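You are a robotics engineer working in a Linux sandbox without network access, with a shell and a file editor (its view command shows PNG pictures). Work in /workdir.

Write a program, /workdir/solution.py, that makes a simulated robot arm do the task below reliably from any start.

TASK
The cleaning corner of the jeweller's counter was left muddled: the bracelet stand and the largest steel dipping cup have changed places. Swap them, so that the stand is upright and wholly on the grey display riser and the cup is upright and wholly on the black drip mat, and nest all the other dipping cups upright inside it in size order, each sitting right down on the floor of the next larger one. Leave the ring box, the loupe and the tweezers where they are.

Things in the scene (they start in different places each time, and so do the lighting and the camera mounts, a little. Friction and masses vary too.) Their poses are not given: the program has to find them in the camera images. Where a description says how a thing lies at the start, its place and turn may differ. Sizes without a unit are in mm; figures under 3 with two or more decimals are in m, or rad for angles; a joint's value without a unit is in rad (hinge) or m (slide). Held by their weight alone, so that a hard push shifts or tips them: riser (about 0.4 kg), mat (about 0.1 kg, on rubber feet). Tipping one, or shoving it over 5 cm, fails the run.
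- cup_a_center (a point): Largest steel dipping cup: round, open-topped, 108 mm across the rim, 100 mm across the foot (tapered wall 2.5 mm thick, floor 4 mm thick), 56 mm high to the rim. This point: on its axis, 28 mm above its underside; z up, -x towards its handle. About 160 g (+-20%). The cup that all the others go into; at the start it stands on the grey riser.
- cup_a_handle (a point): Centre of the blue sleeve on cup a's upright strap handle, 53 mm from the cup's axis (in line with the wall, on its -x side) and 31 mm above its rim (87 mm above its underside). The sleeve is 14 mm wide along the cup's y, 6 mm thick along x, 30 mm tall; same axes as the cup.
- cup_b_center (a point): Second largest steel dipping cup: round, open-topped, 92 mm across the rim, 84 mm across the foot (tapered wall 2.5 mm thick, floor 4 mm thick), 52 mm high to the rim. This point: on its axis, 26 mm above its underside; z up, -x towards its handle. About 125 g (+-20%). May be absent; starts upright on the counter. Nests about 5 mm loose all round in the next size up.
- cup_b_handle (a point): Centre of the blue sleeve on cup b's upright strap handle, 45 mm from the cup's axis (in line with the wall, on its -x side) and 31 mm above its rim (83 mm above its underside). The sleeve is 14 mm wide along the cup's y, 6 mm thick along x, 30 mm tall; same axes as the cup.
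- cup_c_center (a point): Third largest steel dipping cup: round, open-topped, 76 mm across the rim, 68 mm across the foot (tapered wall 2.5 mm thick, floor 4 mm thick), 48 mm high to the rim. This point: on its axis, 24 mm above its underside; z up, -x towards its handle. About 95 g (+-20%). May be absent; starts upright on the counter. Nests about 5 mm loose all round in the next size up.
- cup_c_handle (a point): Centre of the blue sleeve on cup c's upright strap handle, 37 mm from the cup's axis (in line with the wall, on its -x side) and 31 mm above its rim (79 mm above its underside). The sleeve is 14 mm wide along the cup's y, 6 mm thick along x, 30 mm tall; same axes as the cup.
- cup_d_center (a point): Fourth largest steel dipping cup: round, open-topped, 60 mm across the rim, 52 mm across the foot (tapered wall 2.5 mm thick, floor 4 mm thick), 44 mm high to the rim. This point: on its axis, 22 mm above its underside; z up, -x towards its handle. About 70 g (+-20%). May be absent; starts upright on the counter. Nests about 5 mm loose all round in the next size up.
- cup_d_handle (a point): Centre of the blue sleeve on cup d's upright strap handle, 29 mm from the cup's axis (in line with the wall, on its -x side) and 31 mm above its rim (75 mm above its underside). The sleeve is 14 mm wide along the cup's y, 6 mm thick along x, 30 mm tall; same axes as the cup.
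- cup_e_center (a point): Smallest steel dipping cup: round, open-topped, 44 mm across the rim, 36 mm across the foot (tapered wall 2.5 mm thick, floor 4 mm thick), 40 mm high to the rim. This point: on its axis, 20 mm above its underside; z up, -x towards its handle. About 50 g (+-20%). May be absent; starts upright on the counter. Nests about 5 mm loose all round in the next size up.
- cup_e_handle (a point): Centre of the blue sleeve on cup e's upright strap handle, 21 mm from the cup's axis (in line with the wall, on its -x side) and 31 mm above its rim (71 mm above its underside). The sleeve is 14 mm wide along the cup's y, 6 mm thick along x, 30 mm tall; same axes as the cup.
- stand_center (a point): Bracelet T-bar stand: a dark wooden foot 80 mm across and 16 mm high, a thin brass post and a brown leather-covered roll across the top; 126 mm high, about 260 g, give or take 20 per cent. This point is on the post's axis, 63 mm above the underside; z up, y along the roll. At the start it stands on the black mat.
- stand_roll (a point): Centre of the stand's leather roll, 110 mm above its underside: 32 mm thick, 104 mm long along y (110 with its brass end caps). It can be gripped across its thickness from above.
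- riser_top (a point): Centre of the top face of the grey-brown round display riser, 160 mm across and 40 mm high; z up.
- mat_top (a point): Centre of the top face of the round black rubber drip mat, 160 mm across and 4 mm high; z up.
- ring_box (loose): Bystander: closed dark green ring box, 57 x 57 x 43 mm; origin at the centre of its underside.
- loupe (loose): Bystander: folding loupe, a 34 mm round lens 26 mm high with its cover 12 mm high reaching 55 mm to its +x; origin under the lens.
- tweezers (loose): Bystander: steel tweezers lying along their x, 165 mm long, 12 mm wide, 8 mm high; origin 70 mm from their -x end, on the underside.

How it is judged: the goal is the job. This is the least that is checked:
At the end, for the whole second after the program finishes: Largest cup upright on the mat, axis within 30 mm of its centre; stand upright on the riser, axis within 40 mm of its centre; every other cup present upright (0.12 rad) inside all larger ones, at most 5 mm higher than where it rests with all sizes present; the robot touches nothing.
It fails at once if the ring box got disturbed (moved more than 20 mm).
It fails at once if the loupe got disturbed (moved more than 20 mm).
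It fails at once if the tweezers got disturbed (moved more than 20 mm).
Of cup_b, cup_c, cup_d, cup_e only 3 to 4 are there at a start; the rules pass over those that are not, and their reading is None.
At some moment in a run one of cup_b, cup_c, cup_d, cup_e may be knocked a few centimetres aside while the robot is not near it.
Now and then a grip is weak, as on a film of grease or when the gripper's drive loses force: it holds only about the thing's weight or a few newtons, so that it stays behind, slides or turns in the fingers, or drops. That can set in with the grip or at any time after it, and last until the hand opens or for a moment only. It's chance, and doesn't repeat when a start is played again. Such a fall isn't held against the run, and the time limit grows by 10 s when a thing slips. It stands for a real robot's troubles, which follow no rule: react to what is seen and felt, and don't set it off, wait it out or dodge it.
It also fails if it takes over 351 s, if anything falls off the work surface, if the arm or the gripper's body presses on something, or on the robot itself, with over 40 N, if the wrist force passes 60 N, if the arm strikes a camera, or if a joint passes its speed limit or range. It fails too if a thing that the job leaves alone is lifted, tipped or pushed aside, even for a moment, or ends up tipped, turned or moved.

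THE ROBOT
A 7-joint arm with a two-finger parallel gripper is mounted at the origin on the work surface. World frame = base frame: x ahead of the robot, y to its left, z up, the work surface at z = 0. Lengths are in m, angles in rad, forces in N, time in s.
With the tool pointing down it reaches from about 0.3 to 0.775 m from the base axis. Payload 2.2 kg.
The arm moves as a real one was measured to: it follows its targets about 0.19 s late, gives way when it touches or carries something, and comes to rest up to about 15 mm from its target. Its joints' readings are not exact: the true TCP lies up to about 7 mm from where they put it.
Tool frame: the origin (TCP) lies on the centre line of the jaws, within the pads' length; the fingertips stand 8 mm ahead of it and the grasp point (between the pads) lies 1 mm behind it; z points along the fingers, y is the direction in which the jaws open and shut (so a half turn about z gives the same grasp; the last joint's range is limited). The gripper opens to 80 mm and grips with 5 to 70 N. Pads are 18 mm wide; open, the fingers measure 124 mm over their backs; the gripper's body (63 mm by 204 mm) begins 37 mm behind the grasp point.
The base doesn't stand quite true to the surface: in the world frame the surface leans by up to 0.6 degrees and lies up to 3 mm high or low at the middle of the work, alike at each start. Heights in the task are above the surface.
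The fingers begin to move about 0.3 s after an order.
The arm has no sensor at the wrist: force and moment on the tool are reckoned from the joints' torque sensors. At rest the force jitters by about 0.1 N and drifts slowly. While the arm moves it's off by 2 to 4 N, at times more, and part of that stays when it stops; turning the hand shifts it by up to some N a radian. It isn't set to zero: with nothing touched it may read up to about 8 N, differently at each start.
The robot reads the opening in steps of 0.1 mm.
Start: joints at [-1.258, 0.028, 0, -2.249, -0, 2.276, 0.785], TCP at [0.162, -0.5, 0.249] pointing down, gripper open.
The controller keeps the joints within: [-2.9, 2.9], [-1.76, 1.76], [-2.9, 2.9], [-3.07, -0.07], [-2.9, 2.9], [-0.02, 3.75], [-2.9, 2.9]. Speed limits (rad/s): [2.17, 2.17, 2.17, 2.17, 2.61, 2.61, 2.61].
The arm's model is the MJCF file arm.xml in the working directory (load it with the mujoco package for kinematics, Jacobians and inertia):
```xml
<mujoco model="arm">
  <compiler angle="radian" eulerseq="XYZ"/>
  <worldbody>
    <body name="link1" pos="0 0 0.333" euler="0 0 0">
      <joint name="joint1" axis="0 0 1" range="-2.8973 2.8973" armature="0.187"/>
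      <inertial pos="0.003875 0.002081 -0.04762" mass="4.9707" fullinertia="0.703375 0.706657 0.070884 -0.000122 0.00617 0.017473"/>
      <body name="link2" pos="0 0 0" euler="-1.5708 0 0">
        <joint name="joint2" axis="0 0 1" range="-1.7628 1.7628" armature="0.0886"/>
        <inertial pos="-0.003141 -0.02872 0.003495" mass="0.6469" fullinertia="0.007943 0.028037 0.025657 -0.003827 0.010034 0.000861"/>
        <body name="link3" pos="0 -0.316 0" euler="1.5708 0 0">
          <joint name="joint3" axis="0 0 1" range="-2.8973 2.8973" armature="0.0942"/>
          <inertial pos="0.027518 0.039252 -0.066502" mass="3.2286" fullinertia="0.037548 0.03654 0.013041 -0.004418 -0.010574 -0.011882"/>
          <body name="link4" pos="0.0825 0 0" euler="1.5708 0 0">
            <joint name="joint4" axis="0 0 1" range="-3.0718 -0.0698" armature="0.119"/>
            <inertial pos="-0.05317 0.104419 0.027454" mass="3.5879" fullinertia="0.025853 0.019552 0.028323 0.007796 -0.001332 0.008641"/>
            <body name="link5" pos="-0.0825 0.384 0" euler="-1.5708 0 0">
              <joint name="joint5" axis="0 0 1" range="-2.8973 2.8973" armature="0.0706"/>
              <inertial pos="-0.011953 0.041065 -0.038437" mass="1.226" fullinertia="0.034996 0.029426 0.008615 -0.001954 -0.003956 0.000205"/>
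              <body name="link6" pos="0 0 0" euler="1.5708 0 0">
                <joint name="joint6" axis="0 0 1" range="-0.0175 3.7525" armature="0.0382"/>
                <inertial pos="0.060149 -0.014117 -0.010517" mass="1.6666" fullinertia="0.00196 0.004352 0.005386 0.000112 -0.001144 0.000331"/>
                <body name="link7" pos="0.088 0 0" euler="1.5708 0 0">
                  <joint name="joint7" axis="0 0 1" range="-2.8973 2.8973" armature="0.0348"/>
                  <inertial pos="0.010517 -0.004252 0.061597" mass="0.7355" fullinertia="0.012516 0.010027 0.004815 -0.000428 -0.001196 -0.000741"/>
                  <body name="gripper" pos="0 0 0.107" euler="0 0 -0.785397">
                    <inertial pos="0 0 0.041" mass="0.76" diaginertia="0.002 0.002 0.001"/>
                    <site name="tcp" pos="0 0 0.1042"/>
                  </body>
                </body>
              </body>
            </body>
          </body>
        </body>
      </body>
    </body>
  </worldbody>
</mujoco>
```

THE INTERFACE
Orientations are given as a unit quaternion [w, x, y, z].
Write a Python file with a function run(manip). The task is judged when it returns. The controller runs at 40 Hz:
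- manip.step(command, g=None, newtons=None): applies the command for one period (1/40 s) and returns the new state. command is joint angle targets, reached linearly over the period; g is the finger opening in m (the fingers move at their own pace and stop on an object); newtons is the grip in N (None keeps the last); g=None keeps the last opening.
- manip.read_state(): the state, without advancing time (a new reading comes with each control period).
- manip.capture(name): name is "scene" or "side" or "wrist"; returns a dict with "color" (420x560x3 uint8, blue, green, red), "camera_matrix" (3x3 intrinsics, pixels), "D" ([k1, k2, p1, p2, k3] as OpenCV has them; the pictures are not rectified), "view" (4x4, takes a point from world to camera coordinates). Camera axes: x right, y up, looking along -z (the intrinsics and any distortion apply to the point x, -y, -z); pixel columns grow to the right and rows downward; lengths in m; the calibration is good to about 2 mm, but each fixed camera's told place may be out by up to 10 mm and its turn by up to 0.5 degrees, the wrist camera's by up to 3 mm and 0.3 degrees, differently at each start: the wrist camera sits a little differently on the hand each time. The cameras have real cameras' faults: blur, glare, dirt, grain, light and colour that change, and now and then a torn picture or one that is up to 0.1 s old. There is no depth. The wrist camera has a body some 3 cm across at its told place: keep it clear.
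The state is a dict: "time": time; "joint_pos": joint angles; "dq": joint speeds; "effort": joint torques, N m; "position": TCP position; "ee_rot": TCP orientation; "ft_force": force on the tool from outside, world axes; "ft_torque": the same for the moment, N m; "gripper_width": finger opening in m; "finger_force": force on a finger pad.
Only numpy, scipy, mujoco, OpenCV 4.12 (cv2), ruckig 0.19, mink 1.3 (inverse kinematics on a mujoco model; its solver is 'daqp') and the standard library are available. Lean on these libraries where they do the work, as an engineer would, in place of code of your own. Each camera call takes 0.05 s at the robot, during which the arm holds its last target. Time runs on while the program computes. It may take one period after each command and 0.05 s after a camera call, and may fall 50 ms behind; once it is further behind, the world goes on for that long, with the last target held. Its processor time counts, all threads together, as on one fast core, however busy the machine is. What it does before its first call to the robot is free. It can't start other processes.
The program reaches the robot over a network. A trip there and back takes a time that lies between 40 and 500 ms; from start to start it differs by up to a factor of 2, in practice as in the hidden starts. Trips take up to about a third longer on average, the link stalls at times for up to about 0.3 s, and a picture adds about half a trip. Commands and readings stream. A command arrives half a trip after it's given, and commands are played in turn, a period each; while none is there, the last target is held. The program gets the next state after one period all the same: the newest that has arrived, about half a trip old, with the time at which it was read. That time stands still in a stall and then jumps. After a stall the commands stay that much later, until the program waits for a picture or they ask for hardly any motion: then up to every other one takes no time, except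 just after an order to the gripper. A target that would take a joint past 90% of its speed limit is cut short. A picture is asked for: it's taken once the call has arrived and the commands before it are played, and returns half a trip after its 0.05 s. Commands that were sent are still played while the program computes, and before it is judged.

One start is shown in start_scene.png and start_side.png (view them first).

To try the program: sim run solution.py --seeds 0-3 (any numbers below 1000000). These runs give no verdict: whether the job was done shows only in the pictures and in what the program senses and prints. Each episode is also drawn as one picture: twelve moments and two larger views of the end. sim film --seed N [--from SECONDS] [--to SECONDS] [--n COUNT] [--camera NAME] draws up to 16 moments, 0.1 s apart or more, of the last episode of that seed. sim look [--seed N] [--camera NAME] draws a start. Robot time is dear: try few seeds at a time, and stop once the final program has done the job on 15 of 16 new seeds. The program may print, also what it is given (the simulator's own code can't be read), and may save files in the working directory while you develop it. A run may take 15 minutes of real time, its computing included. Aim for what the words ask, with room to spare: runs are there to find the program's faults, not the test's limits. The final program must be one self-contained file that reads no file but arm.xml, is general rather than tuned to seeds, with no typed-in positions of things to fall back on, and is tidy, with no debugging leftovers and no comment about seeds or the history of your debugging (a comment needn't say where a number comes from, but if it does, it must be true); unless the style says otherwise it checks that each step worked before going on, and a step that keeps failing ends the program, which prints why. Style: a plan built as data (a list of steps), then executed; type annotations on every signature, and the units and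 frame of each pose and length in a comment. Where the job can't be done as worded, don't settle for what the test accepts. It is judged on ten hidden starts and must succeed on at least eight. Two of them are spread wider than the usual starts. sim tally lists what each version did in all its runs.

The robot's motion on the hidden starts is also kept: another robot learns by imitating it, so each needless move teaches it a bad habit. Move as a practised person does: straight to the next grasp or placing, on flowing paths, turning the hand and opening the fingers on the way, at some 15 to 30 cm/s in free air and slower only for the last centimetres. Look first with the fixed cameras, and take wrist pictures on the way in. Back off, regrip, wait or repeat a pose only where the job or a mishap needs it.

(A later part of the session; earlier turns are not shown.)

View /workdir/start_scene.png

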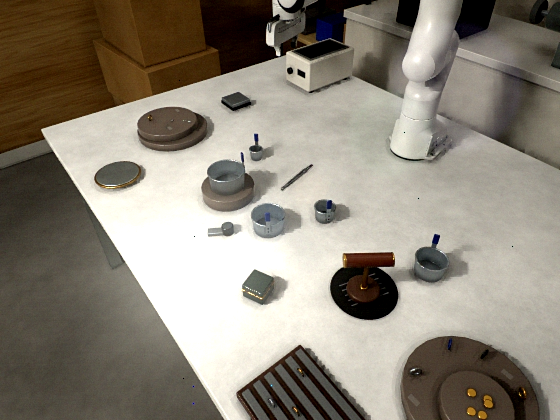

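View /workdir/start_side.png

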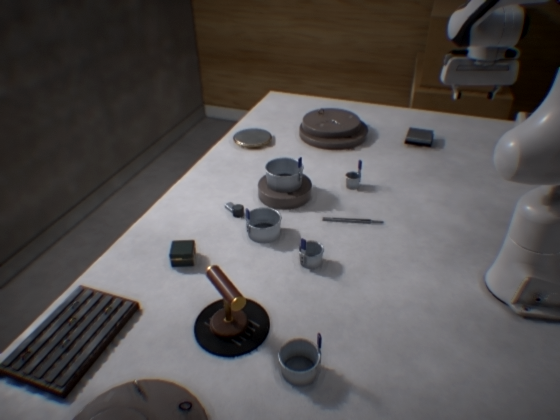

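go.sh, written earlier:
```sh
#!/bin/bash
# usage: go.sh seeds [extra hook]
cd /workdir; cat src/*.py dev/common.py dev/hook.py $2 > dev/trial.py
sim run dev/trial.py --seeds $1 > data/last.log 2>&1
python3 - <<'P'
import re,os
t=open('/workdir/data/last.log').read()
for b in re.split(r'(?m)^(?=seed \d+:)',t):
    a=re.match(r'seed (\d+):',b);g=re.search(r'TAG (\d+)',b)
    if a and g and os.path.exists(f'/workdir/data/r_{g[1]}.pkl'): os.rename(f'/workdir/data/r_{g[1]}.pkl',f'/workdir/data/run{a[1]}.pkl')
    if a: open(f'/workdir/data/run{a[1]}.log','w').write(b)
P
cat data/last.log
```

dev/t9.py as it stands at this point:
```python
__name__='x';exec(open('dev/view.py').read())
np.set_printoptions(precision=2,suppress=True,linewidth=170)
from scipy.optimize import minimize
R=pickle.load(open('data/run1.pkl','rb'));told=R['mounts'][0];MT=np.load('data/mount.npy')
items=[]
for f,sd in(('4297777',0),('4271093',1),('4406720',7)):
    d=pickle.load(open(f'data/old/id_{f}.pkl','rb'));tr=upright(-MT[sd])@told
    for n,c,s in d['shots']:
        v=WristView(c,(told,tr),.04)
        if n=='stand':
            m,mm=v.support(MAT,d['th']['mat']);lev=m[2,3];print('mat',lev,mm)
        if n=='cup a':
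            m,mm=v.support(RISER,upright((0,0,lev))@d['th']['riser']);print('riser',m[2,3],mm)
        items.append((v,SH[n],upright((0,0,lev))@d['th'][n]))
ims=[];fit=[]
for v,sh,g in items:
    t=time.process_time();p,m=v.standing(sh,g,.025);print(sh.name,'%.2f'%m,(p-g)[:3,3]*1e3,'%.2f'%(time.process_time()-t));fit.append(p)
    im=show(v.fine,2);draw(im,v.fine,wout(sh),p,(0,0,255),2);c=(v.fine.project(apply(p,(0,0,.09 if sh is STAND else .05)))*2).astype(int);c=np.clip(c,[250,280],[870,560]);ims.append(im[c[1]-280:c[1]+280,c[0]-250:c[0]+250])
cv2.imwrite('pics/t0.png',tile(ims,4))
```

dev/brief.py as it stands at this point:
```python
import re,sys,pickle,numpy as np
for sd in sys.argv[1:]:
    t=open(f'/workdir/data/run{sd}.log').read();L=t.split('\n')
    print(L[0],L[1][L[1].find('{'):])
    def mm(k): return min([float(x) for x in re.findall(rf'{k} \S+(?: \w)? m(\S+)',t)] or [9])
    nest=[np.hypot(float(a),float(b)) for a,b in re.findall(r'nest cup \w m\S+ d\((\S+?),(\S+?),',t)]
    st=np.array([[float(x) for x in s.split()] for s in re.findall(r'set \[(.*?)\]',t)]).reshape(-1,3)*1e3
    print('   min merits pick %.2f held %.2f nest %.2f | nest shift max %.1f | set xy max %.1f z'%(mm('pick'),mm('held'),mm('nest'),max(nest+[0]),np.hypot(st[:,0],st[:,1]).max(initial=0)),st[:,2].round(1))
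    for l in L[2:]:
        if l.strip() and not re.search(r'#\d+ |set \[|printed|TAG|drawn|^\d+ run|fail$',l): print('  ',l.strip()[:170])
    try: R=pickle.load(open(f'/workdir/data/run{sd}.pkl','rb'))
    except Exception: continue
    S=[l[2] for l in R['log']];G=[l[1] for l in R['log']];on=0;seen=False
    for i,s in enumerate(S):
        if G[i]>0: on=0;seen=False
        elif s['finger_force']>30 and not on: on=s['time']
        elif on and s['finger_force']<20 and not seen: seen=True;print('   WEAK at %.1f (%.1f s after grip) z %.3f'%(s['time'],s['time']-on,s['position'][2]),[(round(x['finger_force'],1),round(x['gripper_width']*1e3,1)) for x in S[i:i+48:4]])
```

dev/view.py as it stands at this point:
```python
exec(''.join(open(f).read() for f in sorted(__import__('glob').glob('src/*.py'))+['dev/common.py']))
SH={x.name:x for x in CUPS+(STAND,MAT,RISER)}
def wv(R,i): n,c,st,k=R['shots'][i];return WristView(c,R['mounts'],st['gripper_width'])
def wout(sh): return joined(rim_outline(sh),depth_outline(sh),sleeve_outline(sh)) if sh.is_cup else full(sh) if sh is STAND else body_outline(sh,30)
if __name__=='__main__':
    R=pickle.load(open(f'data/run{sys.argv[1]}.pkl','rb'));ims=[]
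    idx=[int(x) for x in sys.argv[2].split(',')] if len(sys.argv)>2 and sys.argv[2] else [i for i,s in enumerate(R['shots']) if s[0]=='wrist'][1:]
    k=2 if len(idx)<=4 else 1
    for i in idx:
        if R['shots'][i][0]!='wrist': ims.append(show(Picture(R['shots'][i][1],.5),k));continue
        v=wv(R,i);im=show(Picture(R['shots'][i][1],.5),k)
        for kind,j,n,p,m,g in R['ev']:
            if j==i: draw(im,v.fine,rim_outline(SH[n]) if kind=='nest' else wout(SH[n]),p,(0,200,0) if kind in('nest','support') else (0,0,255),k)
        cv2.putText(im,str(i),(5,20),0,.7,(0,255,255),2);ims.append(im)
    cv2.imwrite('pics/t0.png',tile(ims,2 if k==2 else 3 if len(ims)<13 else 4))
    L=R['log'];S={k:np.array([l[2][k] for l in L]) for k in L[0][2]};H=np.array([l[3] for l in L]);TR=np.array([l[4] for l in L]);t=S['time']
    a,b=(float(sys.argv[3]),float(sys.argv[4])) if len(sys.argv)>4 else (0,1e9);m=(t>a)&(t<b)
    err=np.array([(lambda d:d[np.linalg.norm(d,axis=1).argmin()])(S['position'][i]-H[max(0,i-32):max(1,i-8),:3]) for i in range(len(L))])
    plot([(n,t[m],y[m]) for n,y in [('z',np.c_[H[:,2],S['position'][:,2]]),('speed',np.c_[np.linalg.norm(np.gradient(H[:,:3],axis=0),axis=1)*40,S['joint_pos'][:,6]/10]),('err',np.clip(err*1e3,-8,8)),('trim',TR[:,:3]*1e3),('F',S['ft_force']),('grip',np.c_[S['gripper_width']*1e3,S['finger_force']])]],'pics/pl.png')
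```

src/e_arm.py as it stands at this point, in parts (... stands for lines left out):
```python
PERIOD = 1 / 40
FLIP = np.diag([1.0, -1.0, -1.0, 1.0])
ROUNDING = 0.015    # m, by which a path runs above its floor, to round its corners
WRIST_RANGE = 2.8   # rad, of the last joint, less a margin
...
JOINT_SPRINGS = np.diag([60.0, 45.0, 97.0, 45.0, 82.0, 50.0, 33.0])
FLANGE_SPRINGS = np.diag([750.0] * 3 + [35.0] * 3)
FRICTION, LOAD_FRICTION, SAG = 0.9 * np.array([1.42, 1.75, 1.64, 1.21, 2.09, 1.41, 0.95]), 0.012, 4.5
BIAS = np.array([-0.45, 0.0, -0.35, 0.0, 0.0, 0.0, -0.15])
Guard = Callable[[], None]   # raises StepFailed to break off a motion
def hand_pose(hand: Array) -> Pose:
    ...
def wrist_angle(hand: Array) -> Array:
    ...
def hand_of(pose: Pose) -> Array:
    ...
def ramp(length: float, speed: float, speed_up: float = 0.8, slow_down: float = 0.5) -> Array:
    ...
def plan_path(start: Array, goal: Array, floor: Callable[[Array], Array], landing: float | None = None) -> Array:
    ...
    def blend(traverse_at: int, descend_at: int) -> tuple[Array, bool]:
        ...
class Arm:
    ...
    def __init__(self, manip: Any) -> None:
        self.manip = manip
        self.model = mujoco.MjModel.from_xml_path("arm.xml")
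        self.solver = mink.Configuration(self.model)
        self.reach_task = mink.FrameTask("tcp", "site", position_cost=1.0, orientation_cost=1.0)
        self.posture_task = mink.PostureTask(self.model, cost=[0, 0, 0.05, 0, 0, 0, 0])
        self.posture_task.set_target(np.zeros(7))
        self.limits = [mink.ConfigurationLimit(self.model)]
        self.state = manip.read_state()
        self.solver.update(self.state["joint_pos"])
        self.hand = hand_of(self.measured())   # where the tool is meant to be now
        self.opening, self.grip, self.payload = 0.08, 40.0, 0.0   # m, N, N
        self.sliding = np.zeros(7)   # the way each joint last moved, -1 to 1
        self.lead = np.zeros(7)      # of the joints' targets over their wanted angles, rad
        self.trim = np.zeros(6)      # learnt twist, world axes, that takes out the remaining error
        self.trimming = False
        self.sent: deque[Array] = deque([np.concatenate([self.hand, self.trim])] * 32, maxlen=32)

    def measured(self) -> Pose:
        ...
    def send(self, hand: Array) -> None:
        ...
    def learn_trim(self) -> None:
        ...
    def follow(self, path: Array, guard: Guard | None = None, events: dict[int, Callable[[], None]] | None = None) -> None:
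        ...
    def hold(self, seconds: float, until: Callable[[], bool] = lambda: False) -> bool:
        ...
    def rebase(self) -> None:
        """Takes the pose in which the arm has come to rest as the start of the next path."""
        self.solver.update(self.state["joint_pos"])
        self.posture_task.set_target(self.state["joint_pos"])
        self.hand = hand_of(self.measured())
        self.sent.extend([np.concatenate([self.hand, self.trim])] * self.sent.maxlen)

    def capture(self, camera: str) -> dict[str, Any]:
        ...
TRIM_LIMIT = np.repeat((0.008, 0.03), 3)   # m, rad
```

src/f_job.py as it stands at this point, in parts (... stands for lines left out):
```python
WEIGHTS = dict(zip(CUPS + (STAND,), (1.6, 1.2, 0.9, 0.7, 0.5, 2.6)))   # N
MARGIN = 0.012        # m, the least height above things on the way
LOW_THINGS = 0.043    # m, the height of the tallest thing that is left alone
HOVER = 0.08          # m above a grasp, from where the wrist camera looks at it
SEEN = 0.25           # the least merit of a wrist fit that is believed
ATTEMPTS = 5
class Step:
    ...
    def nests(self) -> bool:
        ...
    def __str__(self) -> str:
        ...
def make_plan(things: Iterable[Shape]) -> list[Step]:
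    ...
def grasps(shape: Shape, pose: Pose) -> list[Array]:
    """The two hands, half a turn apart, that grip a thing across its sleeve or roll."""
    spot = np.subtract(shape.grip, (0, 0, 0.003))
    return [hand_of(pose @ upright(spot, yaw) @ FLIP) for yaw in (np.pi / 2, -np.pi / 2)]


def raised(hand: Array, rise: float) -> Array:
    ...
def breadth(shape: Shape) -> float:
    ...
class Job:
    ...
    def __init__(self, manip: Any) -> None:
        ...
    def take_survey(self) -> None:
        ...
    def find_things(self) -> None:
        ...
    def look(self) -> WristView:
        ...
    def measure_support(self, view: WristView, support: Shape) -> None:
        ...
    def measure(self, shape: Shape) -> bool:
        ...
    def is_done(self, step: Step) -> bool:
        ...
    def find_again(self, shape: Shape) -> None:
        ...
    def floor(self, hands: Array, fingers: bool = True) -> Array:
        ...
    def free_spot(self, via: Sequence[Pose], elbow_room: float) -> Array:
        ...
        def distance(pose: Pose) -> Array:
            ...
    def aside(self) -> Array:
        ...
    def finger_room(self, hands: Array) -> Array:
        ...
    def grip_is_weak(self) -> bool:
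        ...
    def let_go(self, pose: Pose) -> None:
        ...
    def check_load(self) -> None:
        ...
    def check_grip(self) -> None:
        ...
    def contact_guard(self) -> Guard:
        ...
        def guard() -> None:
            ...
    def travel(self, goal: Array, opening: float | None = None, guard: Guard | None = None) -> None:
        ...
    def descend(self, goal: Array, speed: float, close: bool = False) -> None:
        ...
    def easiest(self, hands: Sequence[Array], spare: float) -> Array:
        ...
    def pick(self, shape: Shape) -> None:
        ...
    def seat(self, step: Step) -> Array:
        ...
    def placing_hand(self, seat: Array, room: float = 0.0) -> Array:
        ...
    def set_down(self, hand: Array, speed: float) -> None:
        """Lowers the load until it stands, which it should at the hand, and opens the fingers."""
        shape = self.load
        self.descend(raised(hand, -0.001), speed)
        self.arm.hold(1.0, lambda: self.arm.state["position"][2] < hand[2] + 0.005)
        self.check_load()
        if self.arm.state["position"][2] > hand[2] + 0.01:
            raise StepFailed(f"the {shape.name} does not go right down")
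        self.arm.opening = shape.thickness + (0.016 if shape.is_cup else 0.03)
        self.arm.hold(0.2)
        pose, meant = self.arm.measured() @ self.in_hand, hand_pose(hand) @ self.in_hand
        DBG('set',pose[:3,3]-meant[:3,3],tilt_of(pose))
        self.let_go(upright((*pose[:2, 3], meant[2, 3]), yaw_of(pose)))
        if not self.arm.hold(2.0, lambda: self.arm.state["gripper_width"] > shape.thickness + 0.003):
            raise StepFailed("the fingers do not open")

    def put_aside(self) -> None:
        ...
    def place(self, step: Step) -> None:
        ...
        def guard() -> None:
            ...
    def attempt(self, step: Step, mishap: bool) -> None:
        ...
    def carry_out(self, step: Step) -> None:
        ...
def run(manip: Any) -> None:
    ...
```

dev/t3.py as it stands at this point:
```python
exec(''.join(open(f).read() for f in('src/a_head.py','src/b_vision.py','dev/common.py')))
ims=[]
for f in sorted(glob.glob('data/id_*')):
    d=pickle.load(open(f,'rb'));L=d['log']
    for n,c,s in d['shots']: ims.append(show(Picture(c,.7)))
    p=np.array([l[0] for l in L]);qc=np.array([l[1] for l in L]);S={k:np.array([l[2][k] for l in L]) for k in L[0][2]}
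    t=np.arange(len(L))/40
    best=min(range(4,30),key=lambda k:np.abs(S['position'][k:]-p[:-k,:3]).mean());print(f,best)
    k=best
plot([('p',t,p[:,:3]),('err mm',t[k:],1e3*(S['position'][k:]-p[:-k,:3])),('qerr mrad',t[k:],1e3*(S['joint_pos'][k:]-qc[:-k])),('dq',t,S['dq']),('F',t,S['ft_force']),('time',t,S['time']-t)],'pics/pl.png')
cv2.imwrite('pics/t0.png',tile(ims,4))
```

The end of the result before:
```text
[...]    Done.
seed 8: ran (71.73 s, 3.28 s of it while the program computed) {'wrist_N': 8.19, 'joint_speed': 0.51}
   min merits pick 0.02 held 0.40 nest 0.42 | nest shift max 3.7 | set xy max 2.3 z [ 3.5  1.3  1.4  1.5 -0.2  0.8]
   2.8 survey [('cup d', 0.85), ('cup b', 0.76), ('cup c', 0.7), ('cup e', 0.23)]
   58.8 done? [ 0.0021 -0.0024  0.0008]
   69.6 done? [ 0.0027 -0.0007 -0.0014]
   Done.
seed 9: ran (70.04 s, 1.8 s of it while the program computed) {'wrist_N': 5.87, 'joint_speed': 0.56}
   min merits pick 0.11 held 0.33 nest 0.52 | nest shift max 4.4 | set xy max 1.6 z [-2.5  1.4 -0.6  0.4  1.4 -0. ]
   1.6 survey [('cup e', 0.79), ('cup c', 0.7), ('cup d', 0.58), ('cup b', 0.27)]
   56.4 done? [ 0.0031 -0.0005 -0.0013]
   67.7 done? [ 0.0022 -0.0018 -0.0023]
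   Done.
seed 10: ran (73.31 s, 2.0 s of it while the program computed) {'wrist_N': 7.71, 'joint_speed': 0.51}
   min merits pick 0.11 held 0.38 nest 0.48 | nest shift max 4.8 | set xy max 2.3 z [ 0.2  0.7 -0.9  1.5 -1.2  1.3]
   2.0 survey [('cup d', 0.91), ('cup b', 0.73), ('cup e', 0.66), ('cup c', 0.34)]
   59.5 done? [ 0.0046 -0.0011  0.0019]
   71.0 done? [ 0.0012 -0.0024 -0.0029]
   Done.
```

```bash
cd /workdir; cat > dev/nests.py <<'E'
__name__='x';exec(open('dev/view.py').read())
ims=[]
for sd in sys.argv[1:]:
    R=pickle.load(open(f'data/run{sd}.pkl','rb'))
    ne=[e for e in R['ev'] if e[0]=='nest']
    if not ne: continue
    i=ne[-1][1];c=[e for e in R['ev'] if e[0]=='pick' and e[2]!='stand'][-1];z=R['ev'][-1]
    for j,p in((i,ne[-1][3]),(c[1],c[3]),(z[1],z[3])):
        v=wv(R,j);im=show(Picture(R['shots'][j][1],.4),1.3)
        if j==i:
            for e in ne:
                if e[1]==i: draw(im,v.fine,rim_outline(SH[e[2]]),e[3],(0,200,0),1.3)
        q=np.clip((v.fine.project(apply(p,(0,0,.035)))*1.3).astype(int),160,[568,386]);im=im[q[1]-160:q[1]+160,q[0]-160:q[0]+160].copy();cv2.putText(im,sd,(5,20),0,.7,(0,0,255),2);ims.append(im)
cv2.imwrite('pics/t0.png',tile(ims,6))
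E
python3 dev/nests.py 5 6 7 8 9 10; grep -h "nest\|held" data/run6.log data/run10.log;python3 dev/view.py 10 3 40 60; cp pics/pl.png pics/pl2.png;python3 dev/nests.py 5 6 7 8 9 10
```

View /workdir/pics/t0.png

View /workdir/pics/pl2.png

```text
    11.9 #4 held stand m0.55 d(1.0,-1.2,-2.9) r(-0.002,0.002,-0.000) z82.0
    23.6 #6 held cup a m0.35 d(-0.4,0.3,0.1) r(-0.003,0.004,-0.000) z101.5
    34.0 #8 held cup b m0.37 d(-0.1,-1.3,-2.7) r(0.013,0.002,0.000) z136.1
    34.0 #8 nest cup a m0.70 d(2.1,-4.3,0.0) r(0.000,0.000,0.000) z7.4
    43.9 #10 held cup c m0.35 d(-0.7,-0.4,0.5) r(0.005,-0.015,0.000) z131.4
    43.9 #10 nest cup a m0.61 d(-1.3,-0.7,-0.0) r(0.000,0.000,0.000) z7.4
    43.9 #10 nest cup b m0.52 d(-0.3,-1.0,-0.0) r(0.000,0.000,0.000) z11.4
    55.4 #12 held cup d m0.44 d(3.4,-1.3,-2.4) r(0.011,0.013,-0.000) z136.7
    55.5 #12 nest cup a m0.54 d(-0.7,0.3,-0.0) r(0.000,0.000,0.000) z7.4
    55.5 #12 nest cup b m0.48 d(-0.4,1.0,0.0) r(0.000,0.000,0.000) z11.4
    55.5 #12 nest cup c m0.58 d(1.0,0.4,0.0) r(0.000,0.000,0.000) z15.4
    68.3 #14 held cup e m0.26 d(0.7,-0.6,-3.2) r(0.006,-0.000,0.000) z137.3
    68.3 #14 nest cup a m0.47 d(-2.1,-1.0,-0.0) r(0.000,0.000,0.000) z7.4
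    68.3 #14 nest cup b m0.46 d(-1.6,-0.5,-0.0) r(0.000,0.000,0.000) z11.4
    68.3 #14 nest cup c m0.50 d(-2.1,0.0,0.0) r(0.000,0.000,0.000) z15.4
    68.3 #14 nest cup d m0.39 d(-2.1,1.1,0.0) r(0.000,0.000,0.000) z19.4
    81.5 #17 held stand m0.43 d(1.1,-1.5,-3.8) r(0.002,-0.004,-0.000) z99.0
    10.6 #4 held stand m0.53 d(-1.1,-2.4,-6.0) r(0.020,0.008,-0.000) z80.2
    21.6 #6 held cup a m0.46 d(0.2,-1.4,0.9) r(0.013,0.009,0.000) z65.0
    33.9 #8 held cup b m0.40 d(-2.6,-1.4,0.9) r(0.011,-0.004,0.000) z135.1
    33.9 #8 nest cup a m0.55 d(4.3,-2.2,0.0) r(0.000,0.000,0.000) z8.8
    44.7 #10 held cup d m0.44 d(3.7,-1.4,-1.2) r(0.013,0.001,-0.000) z135.2
    44.7 #10 nest cup a m0.52 d(-1.9,-1.4,-0.0) r(0.000,0.000,0.000) z8.8
    44.7 #10 nest cup b m0.48 d(-2.9,1.2,0.0) r(0.000,0.000,0.000) z12.8
    55.3 #12 held cup e m0.38 d(-2.3,-0.0,0.1) r(-0.005,0.005,0.000) z135.4
    55.3 #12 nest cup a m0.59 d(2.0,-1.2,0.0) r(0.000,0.000,0.000) z8.8
    55.3 #12 nest cup b m0.59 d(1.1,-1.8,-0.0) r(0.000,0.000,0.000) z12.8
    55.3 #12 nest cup d m0.55 d(1.6,0.4,0.0) r(0.000,0.000,0.000) z16.8
    67.5 #15 held stand m0.39 d(-0.9,-3.0,-7.6) r(0.029,-0.009,-0.000) z101.1
```

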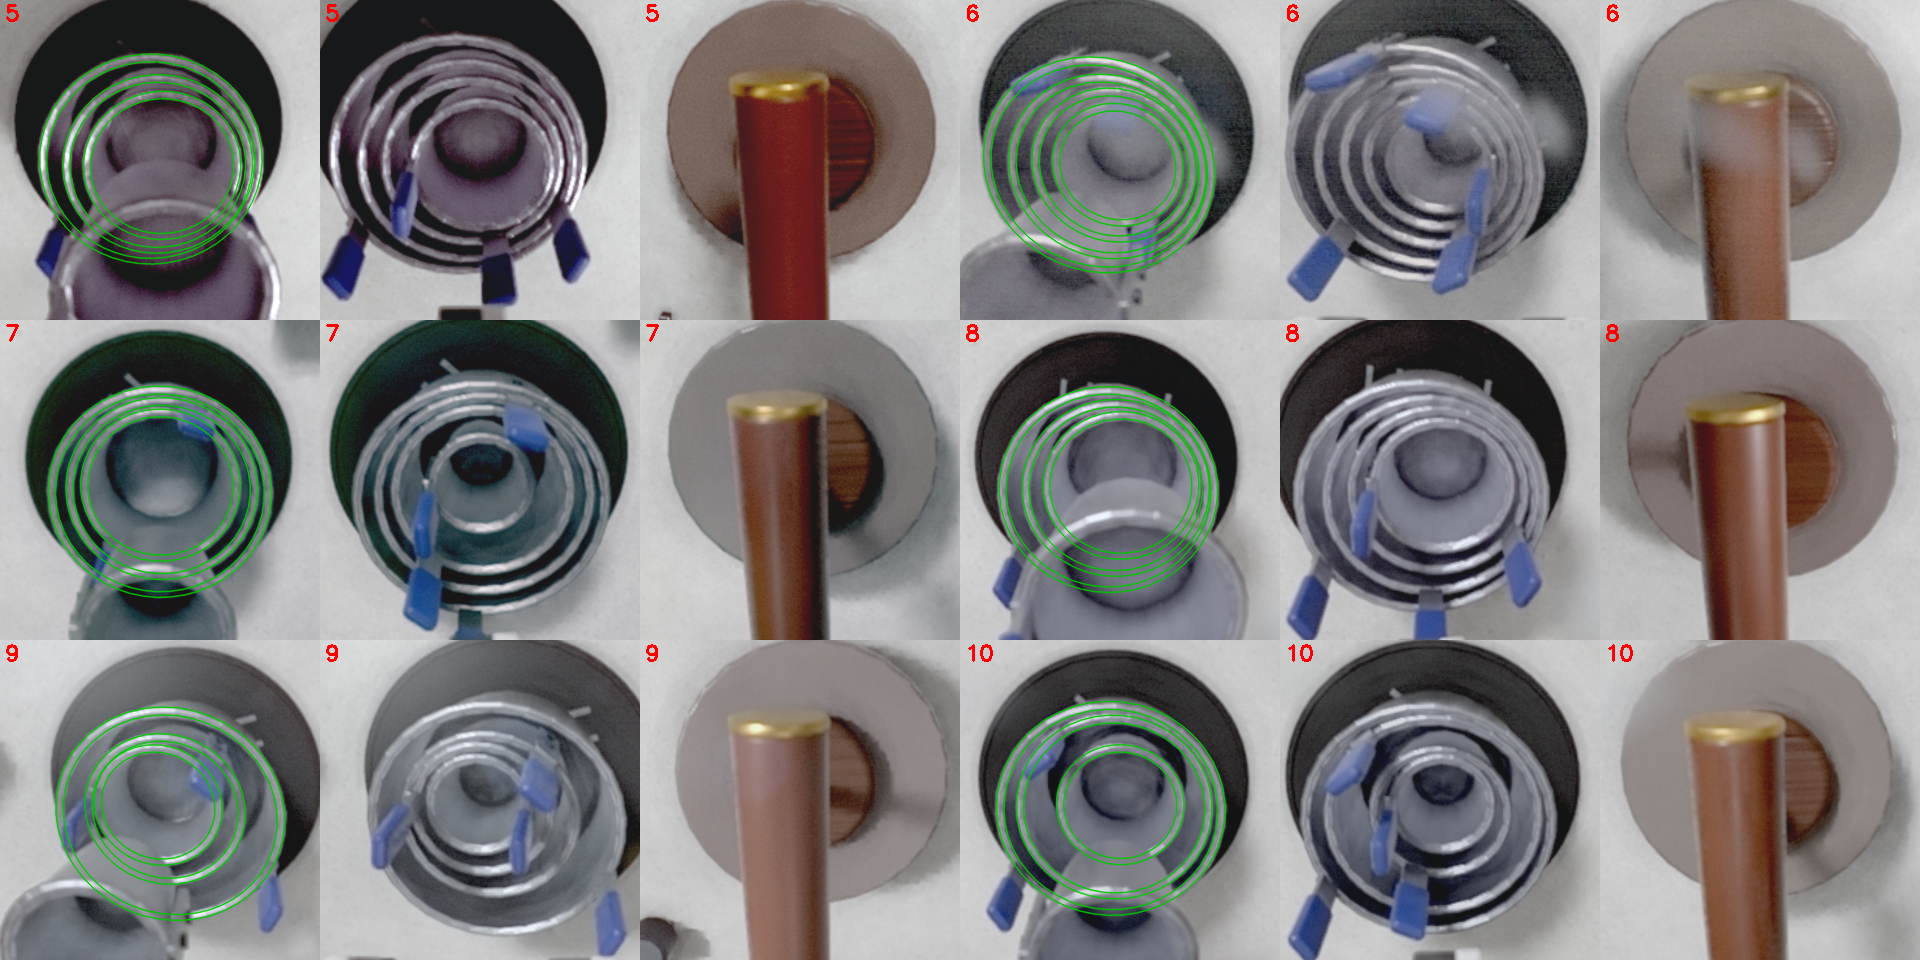

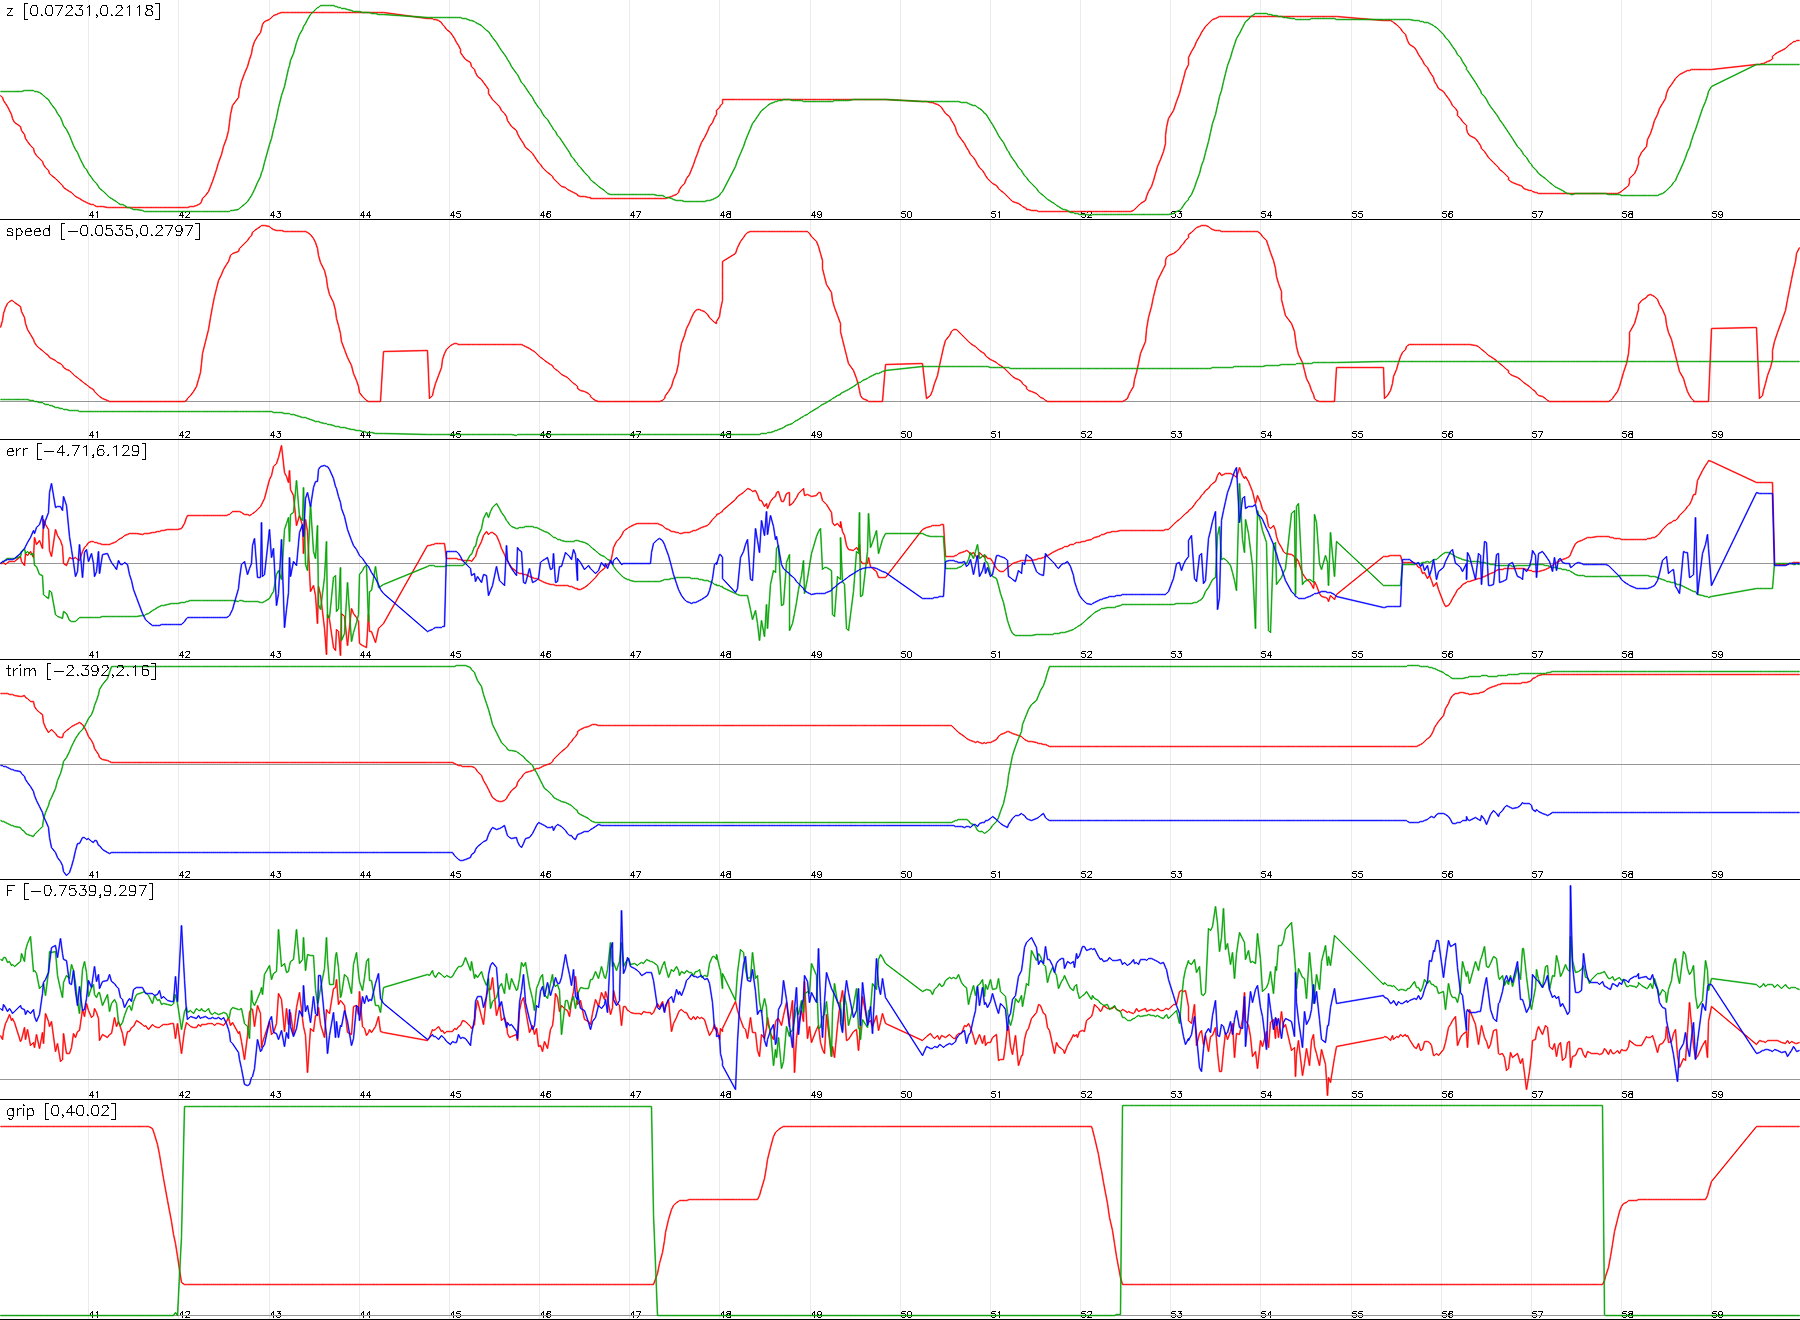

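```bash
cd /workdir; python3 dev/brief.py 1 2 | grep WEAK; python3 - <<'E'
exec(open('dev/sub.py').read())
sub('src/e_arm.py',"        self.hand = hand_of(self.measured())\n        self.sent.extend","        self.hand, self.trim = hand_of(self.measured()), np.zeros(6)\n        self.sent.extend")
sub('src/f_job.py',"(0, 0, 0.003))\n    return [hand_of","(0, 0, 0.002 * shape.is_cup))\n    return [hand_of",
"self.let_go(upright((*pose[:2, 3], meant[2, 3]), yaw_of(pose)))","self.let_go(upright((*pose[:2, 3], (pose[2, 3] + meant[2, 3]) / 2), yaw_of(pose)))")
E
cat > dev/fault1.py <<'E'

_F=dict(n=0,done=set(),until=0,t=None)
_rng=np.random.default_rng()
def FAULT(g,n):
    j=JOB[0];_F['n']+=1
    if _F['n']<_F['until']: return _F['g'],n
    sh=getattr(j,'load',None)
    if sh is None: _F['t']=None;return g,n
    if sh.name not in _F['done']:
        if _F['t'] is None: _F['t']=_F['n']+int(_rng.uniform(0.1,2.6)*40)
        if _F['n']>=_F['t']:
            _F['done'].add(sh.name);_F['until']=_F['n']+14;_F['g']=sh.thickness+_rng.uniform(-0.00002,0.001)
            DBG('INJECT',sh.name,_F['g'],j.arm.hand[:3])
    return g,n
E
dev/go.sh 11-13 dev/fault1.py >/dev/null; python3 dev/brief.py 11 12 13
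```

```text
   WEAK at 61.5 (0.2 s after grip) z 0.071 [(16.9, 5.9), (2.1, 6.0), (2.0, 6.0), (2.0, 6.0), (2.0, 6.0), (2.0, 6.0), (2.0, 6.0), (0.0, 3.0), (0.0, 0.6), (0.0, 0.4), (0.0, 0.4), (0.0, 0.4)]
   WEAK at 17.8 (0.2 s after grip) z 0.131 [(16.9, 5.9), (5.8, 5.9), (5.7, 5.9), (5.7, 5.9), (5.7, 5.9), (5.7, 5.9), (5.7, 5.9), (5.7, 5.9), (5.7, 5.9), (5.7, 5.9), (5.7, 5.9), (5.7, 5.9)]
   WEAK at 33.0 (0.2 s after grip) z 0.084 [(16.9, 5.9), (2.6, 6.0), (2.5, 6.0), (2.5, 6.0), (2.5, 6.0), (2.5, 6.0), (2.5, 6.0), (2.5, 6.0), (2.5, 6.0), (2.5, 6.0), (2.5, 6.0), (2.5, 6.0)]
seed 11: stopped at 12.30 s: the program stopped with an error, or used up its computing time (12.3 s, 1.33 s of it while the program computed) {'wrist_N': 4.31, 'joint_speed': 0.37}
   min merits pick 0.09 held 9.00 nest 9.00 | nest shift max 0.0 | set xy max 0.0 z []
   Traceback (most recent call last):
   File "/workdir/dev/trial.py", line 1346, in run
   try: _run(Tap(m))
   ~~~~^^^^^^^^
   File "/workdir/dev/trial.py", line 1287, in run
   job.carry_out(step)
   ~~~~~~~~~~~~~^^^^^^
   File "/workdir/dev/trial.py", line 1270, in carry_out
   self.attempt(step, attempt > 0)
   ~~~~~~~~~~~~^^^^^^^^^^^^^^^^^^^
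   File "/workdir/dev/trial.py", line 1252, in attempt
   if not self.measure(shape):
   ~~~~~~~~~~~~^^^^^^^
   File "/workdir/dev/trial.py", line 1002, in measure
   pose, merit = view.standing(shape, self.poses[shape], radius)
   ~~~~~~~~~~~~~^^^^^^^^^^^^^^^^^^^^^^^^^^^^^^^^^^
   File "/workdir/dev/trial.py", line 644, in standing
   for pose in peaks(poses, rough(poses), 0.006, 3):
   ~~~~~^^^^^^^
   File "/workdir/dev/trial.py", line 617, in <lambda>
   return lambda poses: 0.75 * picture.match(roll, poses, 0.5) + 0.25 * picture.match(foot, poses)
   ~~~~~~~~~~~~~^^^^^^^^^^^^^^^^^^
   File "/workdir/dev/trial.py", line 281, in match
   edge = cv2.remap(self.edges, middle, None, cv2.INTER_LINEAR)
   cv2.error: OpenCV(4.12.0) /io/opencv/modules/imgproc/src/imgwarp.cpp:1713: error: (-215:Assertion failed) dst.cols < SHRT_MAX && dst.rows < SHRT_MAX && src.cols < SHRT_MA
   1.9 survey [('cup d', 0.82), ('cup c', 0.74), ('cup b', 0.71), ('cup e', 0.68)]
   8.2 INJECT stand 0.0328 [ 0.4597 -0.2162  0.2312]
   stand to counter: the stand slipped out of the fingers.
   WEAK at 8.9 (0.3 s after grip) z 0.231 [(0.9, 32.0), (0.0, 32.7), (0.0, 32.7), (0.0, 32.7), (0.0, 27.4), (0.0, 19.4), (0.0, 7.9), (0.0, 1.9), (0.0, 0.4), (0.0, 0.4), (0.0, 0.4), (0.0, 0.4)]
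seed 12: stopped at 15.07 s: the program stopped with an error, or used up its computing time (15.07 s, 1.81 s of it while the program computed) {'wrist_N': 4.42, 'joint_speed': 0.43}
   min merits pick 0.10 held 9.00 nest 9.00 | nest shift max 0.0 | set xy max 0.0 z []
   Traceback (most recent call last):
   File "/workdir/dev/trial.py", line 1346, in run
   try: _run(Tap(m))
   ~~~~^^^^^^^^
   File "/workdir/dev/trial.py", line 1287, in run
   job.carry_out(step)
   ~~~~~~~~~~~~~^^^^^^
   File "/workdir/dev/trial.py", line 1270, in carry_out
   self.attempt(step, attempt > 0)
   ~~~~~~~~~~~~^^^^^^^^^^^^^^^^^^^
   File "/workdir/dev/trial.py", line 1252, in attempt
   if not self.measure(shape):
   ~~~~~~~~~~~~^^^^^^^
   File "/workdir/dev/trial.py", line 1002, in measure
   pose, merit = view.standing(shape, self.poses[shape], radius)
   ~~~~~~~~~~~~~^^^^^^^^^^^^^^^^^^^^^^^^^^^^^^^^^^
   File "/workdir/dev/trial.py", line 644, in standing
   for pose in peaks(poses, rough(poses), 0.006, 3):
   ~~~~~^^^^^^^
   File "/workdir/dev/trial.py", line 617, in <lambda>
   return lambda poses: 0.75 * picture.match(roll, poses, 0.5) + 0.25 * picture.match(foot, poses)
   ~~~~~~~~~~~~~^^^^^^^^^^^^^^^^^^
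   File "/workdir/dev/trial.py", line 281, in match
   edge = cv2.remap(self.edges, middle, None, cv2.INTER_LINEAR)
   cv2.error: OpenCV(4.12.0) /io/opencv/modules/imgproc/src/imgwarp.cpp:1713: error: (-215:Assertion failed) dst.cols < SHRT_MAX && dst.rows < SHRT_MAX && src.cols < SHRT_MA
   2.6 survey [('cup d', 0.83), ('cup c', 0.79), ('cup b', 0.7), ('cup e', 0.5)]
   10.9 INJECT stand 0.0326 [0.3963 0.3037 0.2364]
   stand to counter: the stand slipped out of the fingers.
   WEAK at 11.6 (0.3 s after grip) z 0.231 [(1.1, 32.0), (0.0, 32.5), (0.0, 32.7), (0.0, 32.7), (0.0, 24.9), (0.0, 0.4), (0.0, 0.4), (0.0, 0.4), (0.0, 0.4), (0.0, 0.4), (0.0, 0.9)]
seed 13: stopped at 14.71 s: the program stopped with an error, or used up its computing time (14.71 s, 1.71 s of it while the program computed) {'wrist_N': 5.64, 'joint_speed': 0.47}
   min merits pick 0.15 held 0.55 nest 9.00 | nest shift max 0.0 | set xy max 0.0 z []
   Traceback (most recent call last):
   File "/workdir/dev/trial.py", line 1346, in run
   try: _run(Tap(m))
   ~~~~^^^^^^^^
   File "/workdir/dev/trial.py", line 1287, in run
   job.carry_out(step)
   ~~~~~~~~~~~~~^^^^^^
   File "/workdir/dev/trial.py", line 1270, in carry_out
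   self.attempt(step, attempt > 0)
   ~~~~~~~~~~~~^^^^^^^^^^^^^^^^^^^
   File "/workdir/dev/trial.py", line 1252, in attempt
   if not self.measure(shape):
   ~~~~~~~~~~~~^^^^^^^
   File "/workdir/dev/trial.py", line 1002, in measure
   pose, merit = view.standing(shape, self.poses[shape], radius)
   ~~~~~~~~~~~~~^^^^^^^^^^^^^^^^^^^^^^^^^^^^^^^^^^
   File "/workdir/dev/trial.py", line 644, in standing
   for pose in peaks(poses, rough(poses), 0.006, 3):
   ~~~~~^^^^^^^
   File "/workdir/dev/trial.py", line 617, in <lambda>
   return lambda poses: 0.75 * picture.match(roll, poses, 0.5) + 0.25 * picture.match(foot, poses)
   ~~~~~~~~~~~~~^^^^^^^^^^^^^^^^^^
   File "/workdir/dev/trial.py", line 281, in match
   edge = cv2.remap(self.edges, middle, None, cv2.INTER_LINEAR)
   cv2.error: OpenCV(4.12.0) /io/opencv/modules/imgproc/src/imgwarp.cpp:1713: error: (-215:Assertion failed) dst.cols < SHRT_MAX && dst.rows < SHRT_MAX && src.cols < SHRT_MA
   1.9 survey [('cup b', 0.82), ('cup c', 0.77), ('cup d', 0.7), ('cup e', 0.32)]
   10.8 INJECT stand 0.0324 [0.4407 0.1148 0.1985]
   stand to counter: the stand slipped out of the fingers.
```

```bash
cd /workdir; python3 - <<'E'
import pickle,cv2,numpy as np
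exec(open('dev/common.py').read())
ims=[]
for s in (11,12,13):
    R=pickle.load(open(f'data/run{s}.pkl','rb'))
    for x in R['shots'][-3:]:
        im=x[1]['color'].astype(float);ims.append(np.clip((im/np.percentile(im,70,axis=(0,1)))**.6*200,0,255).astype(np.uint8))
cv2.imwrite('pics/t0.png',tile(ims,3))
E
grep "^    [0-9]" data/run1[123].log
```

View /workdir/pics/t0.png

```text
data/run11.log:    1.9 survey [('cup d', 0.82), ('cup c', 0.74), ('cup b', 0.71), ('cup e', 0.68)]
data/run11.log:    5.0 #3 support mat m0.74 d(0.6,0.6,-3.5) r(0.000,0.000,0.000) z3.5
data/run11.log:    5.1 #3 pick stand m0.51 d(-3.7,-1.5,0.8) r(0.000,0.000,0.019) z6.7
data/run11.log:    8.2 INJECT stand 0.0328 [ 0.4597 -0.2162  0.2312]
data/run11.log:    9.5 fail
data/run11.log:    11.1 #4 pick stand m0.09 d(-23.4,9.3,-0.0) r(0.000,0.000,0.060) z3.5
data/run12.log:    2.6 survey [('cup d', 0.83), ('cup c', 0.79), ('cup b', 0.7), ('cup e', 0.5)]
data/run12.log:    7.4 #3 support mat m0.70 d(4.5,-0.1,-10.5) r(0.000,0.000,0.000) z10.5
data/run12.log:    7.5 #3 pick stand m0.56 d(4.9,2.0,0.3) r(0.000,-0.000,0.002) z14.2
data/run12.log:    10.9 INJECT stand 0.0326 [0.3963 0.3037 0.2364]
data/run12.log:    12.5 fail
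data/run12.log:    13.8 #5 pick stand m0.10 d(-3.5,-18.3,1.2) r(-0.000,-0.000,0.230) z9.3
data/run13.log:    1.9 survey [('cup b', 0.82), ('cup c', 0.77), ('cup d', 0.7), ('cup e', 0.32)]
data/run13.log:    6.6 #3 support mat m0.73 d(3.5,10.0,-9.0) r(0.000,0.000,0.000) z9.0
data/run13.log:    6.7 #3 pick stand m0.52 d(4.9,9.3,0.3) r(-0.000,-0.000,-0.000) z12.7
data/run13.log:    10.8 INJECT stand 0.0324 [0.4407 0.1148 0.1985]
data/run13.log:    11.4 #4 held stand m0.55 d(1.4,-0.5,-3.8) r(-0.006,0.008,-0.000) z89.2
data/run13.log:    12.3 fail
data/run13.log:    13.9 #5 pick stand m0.15 d(18.7,1.8,0.0) r(0.001,-0.000,0.282) z9.0
```

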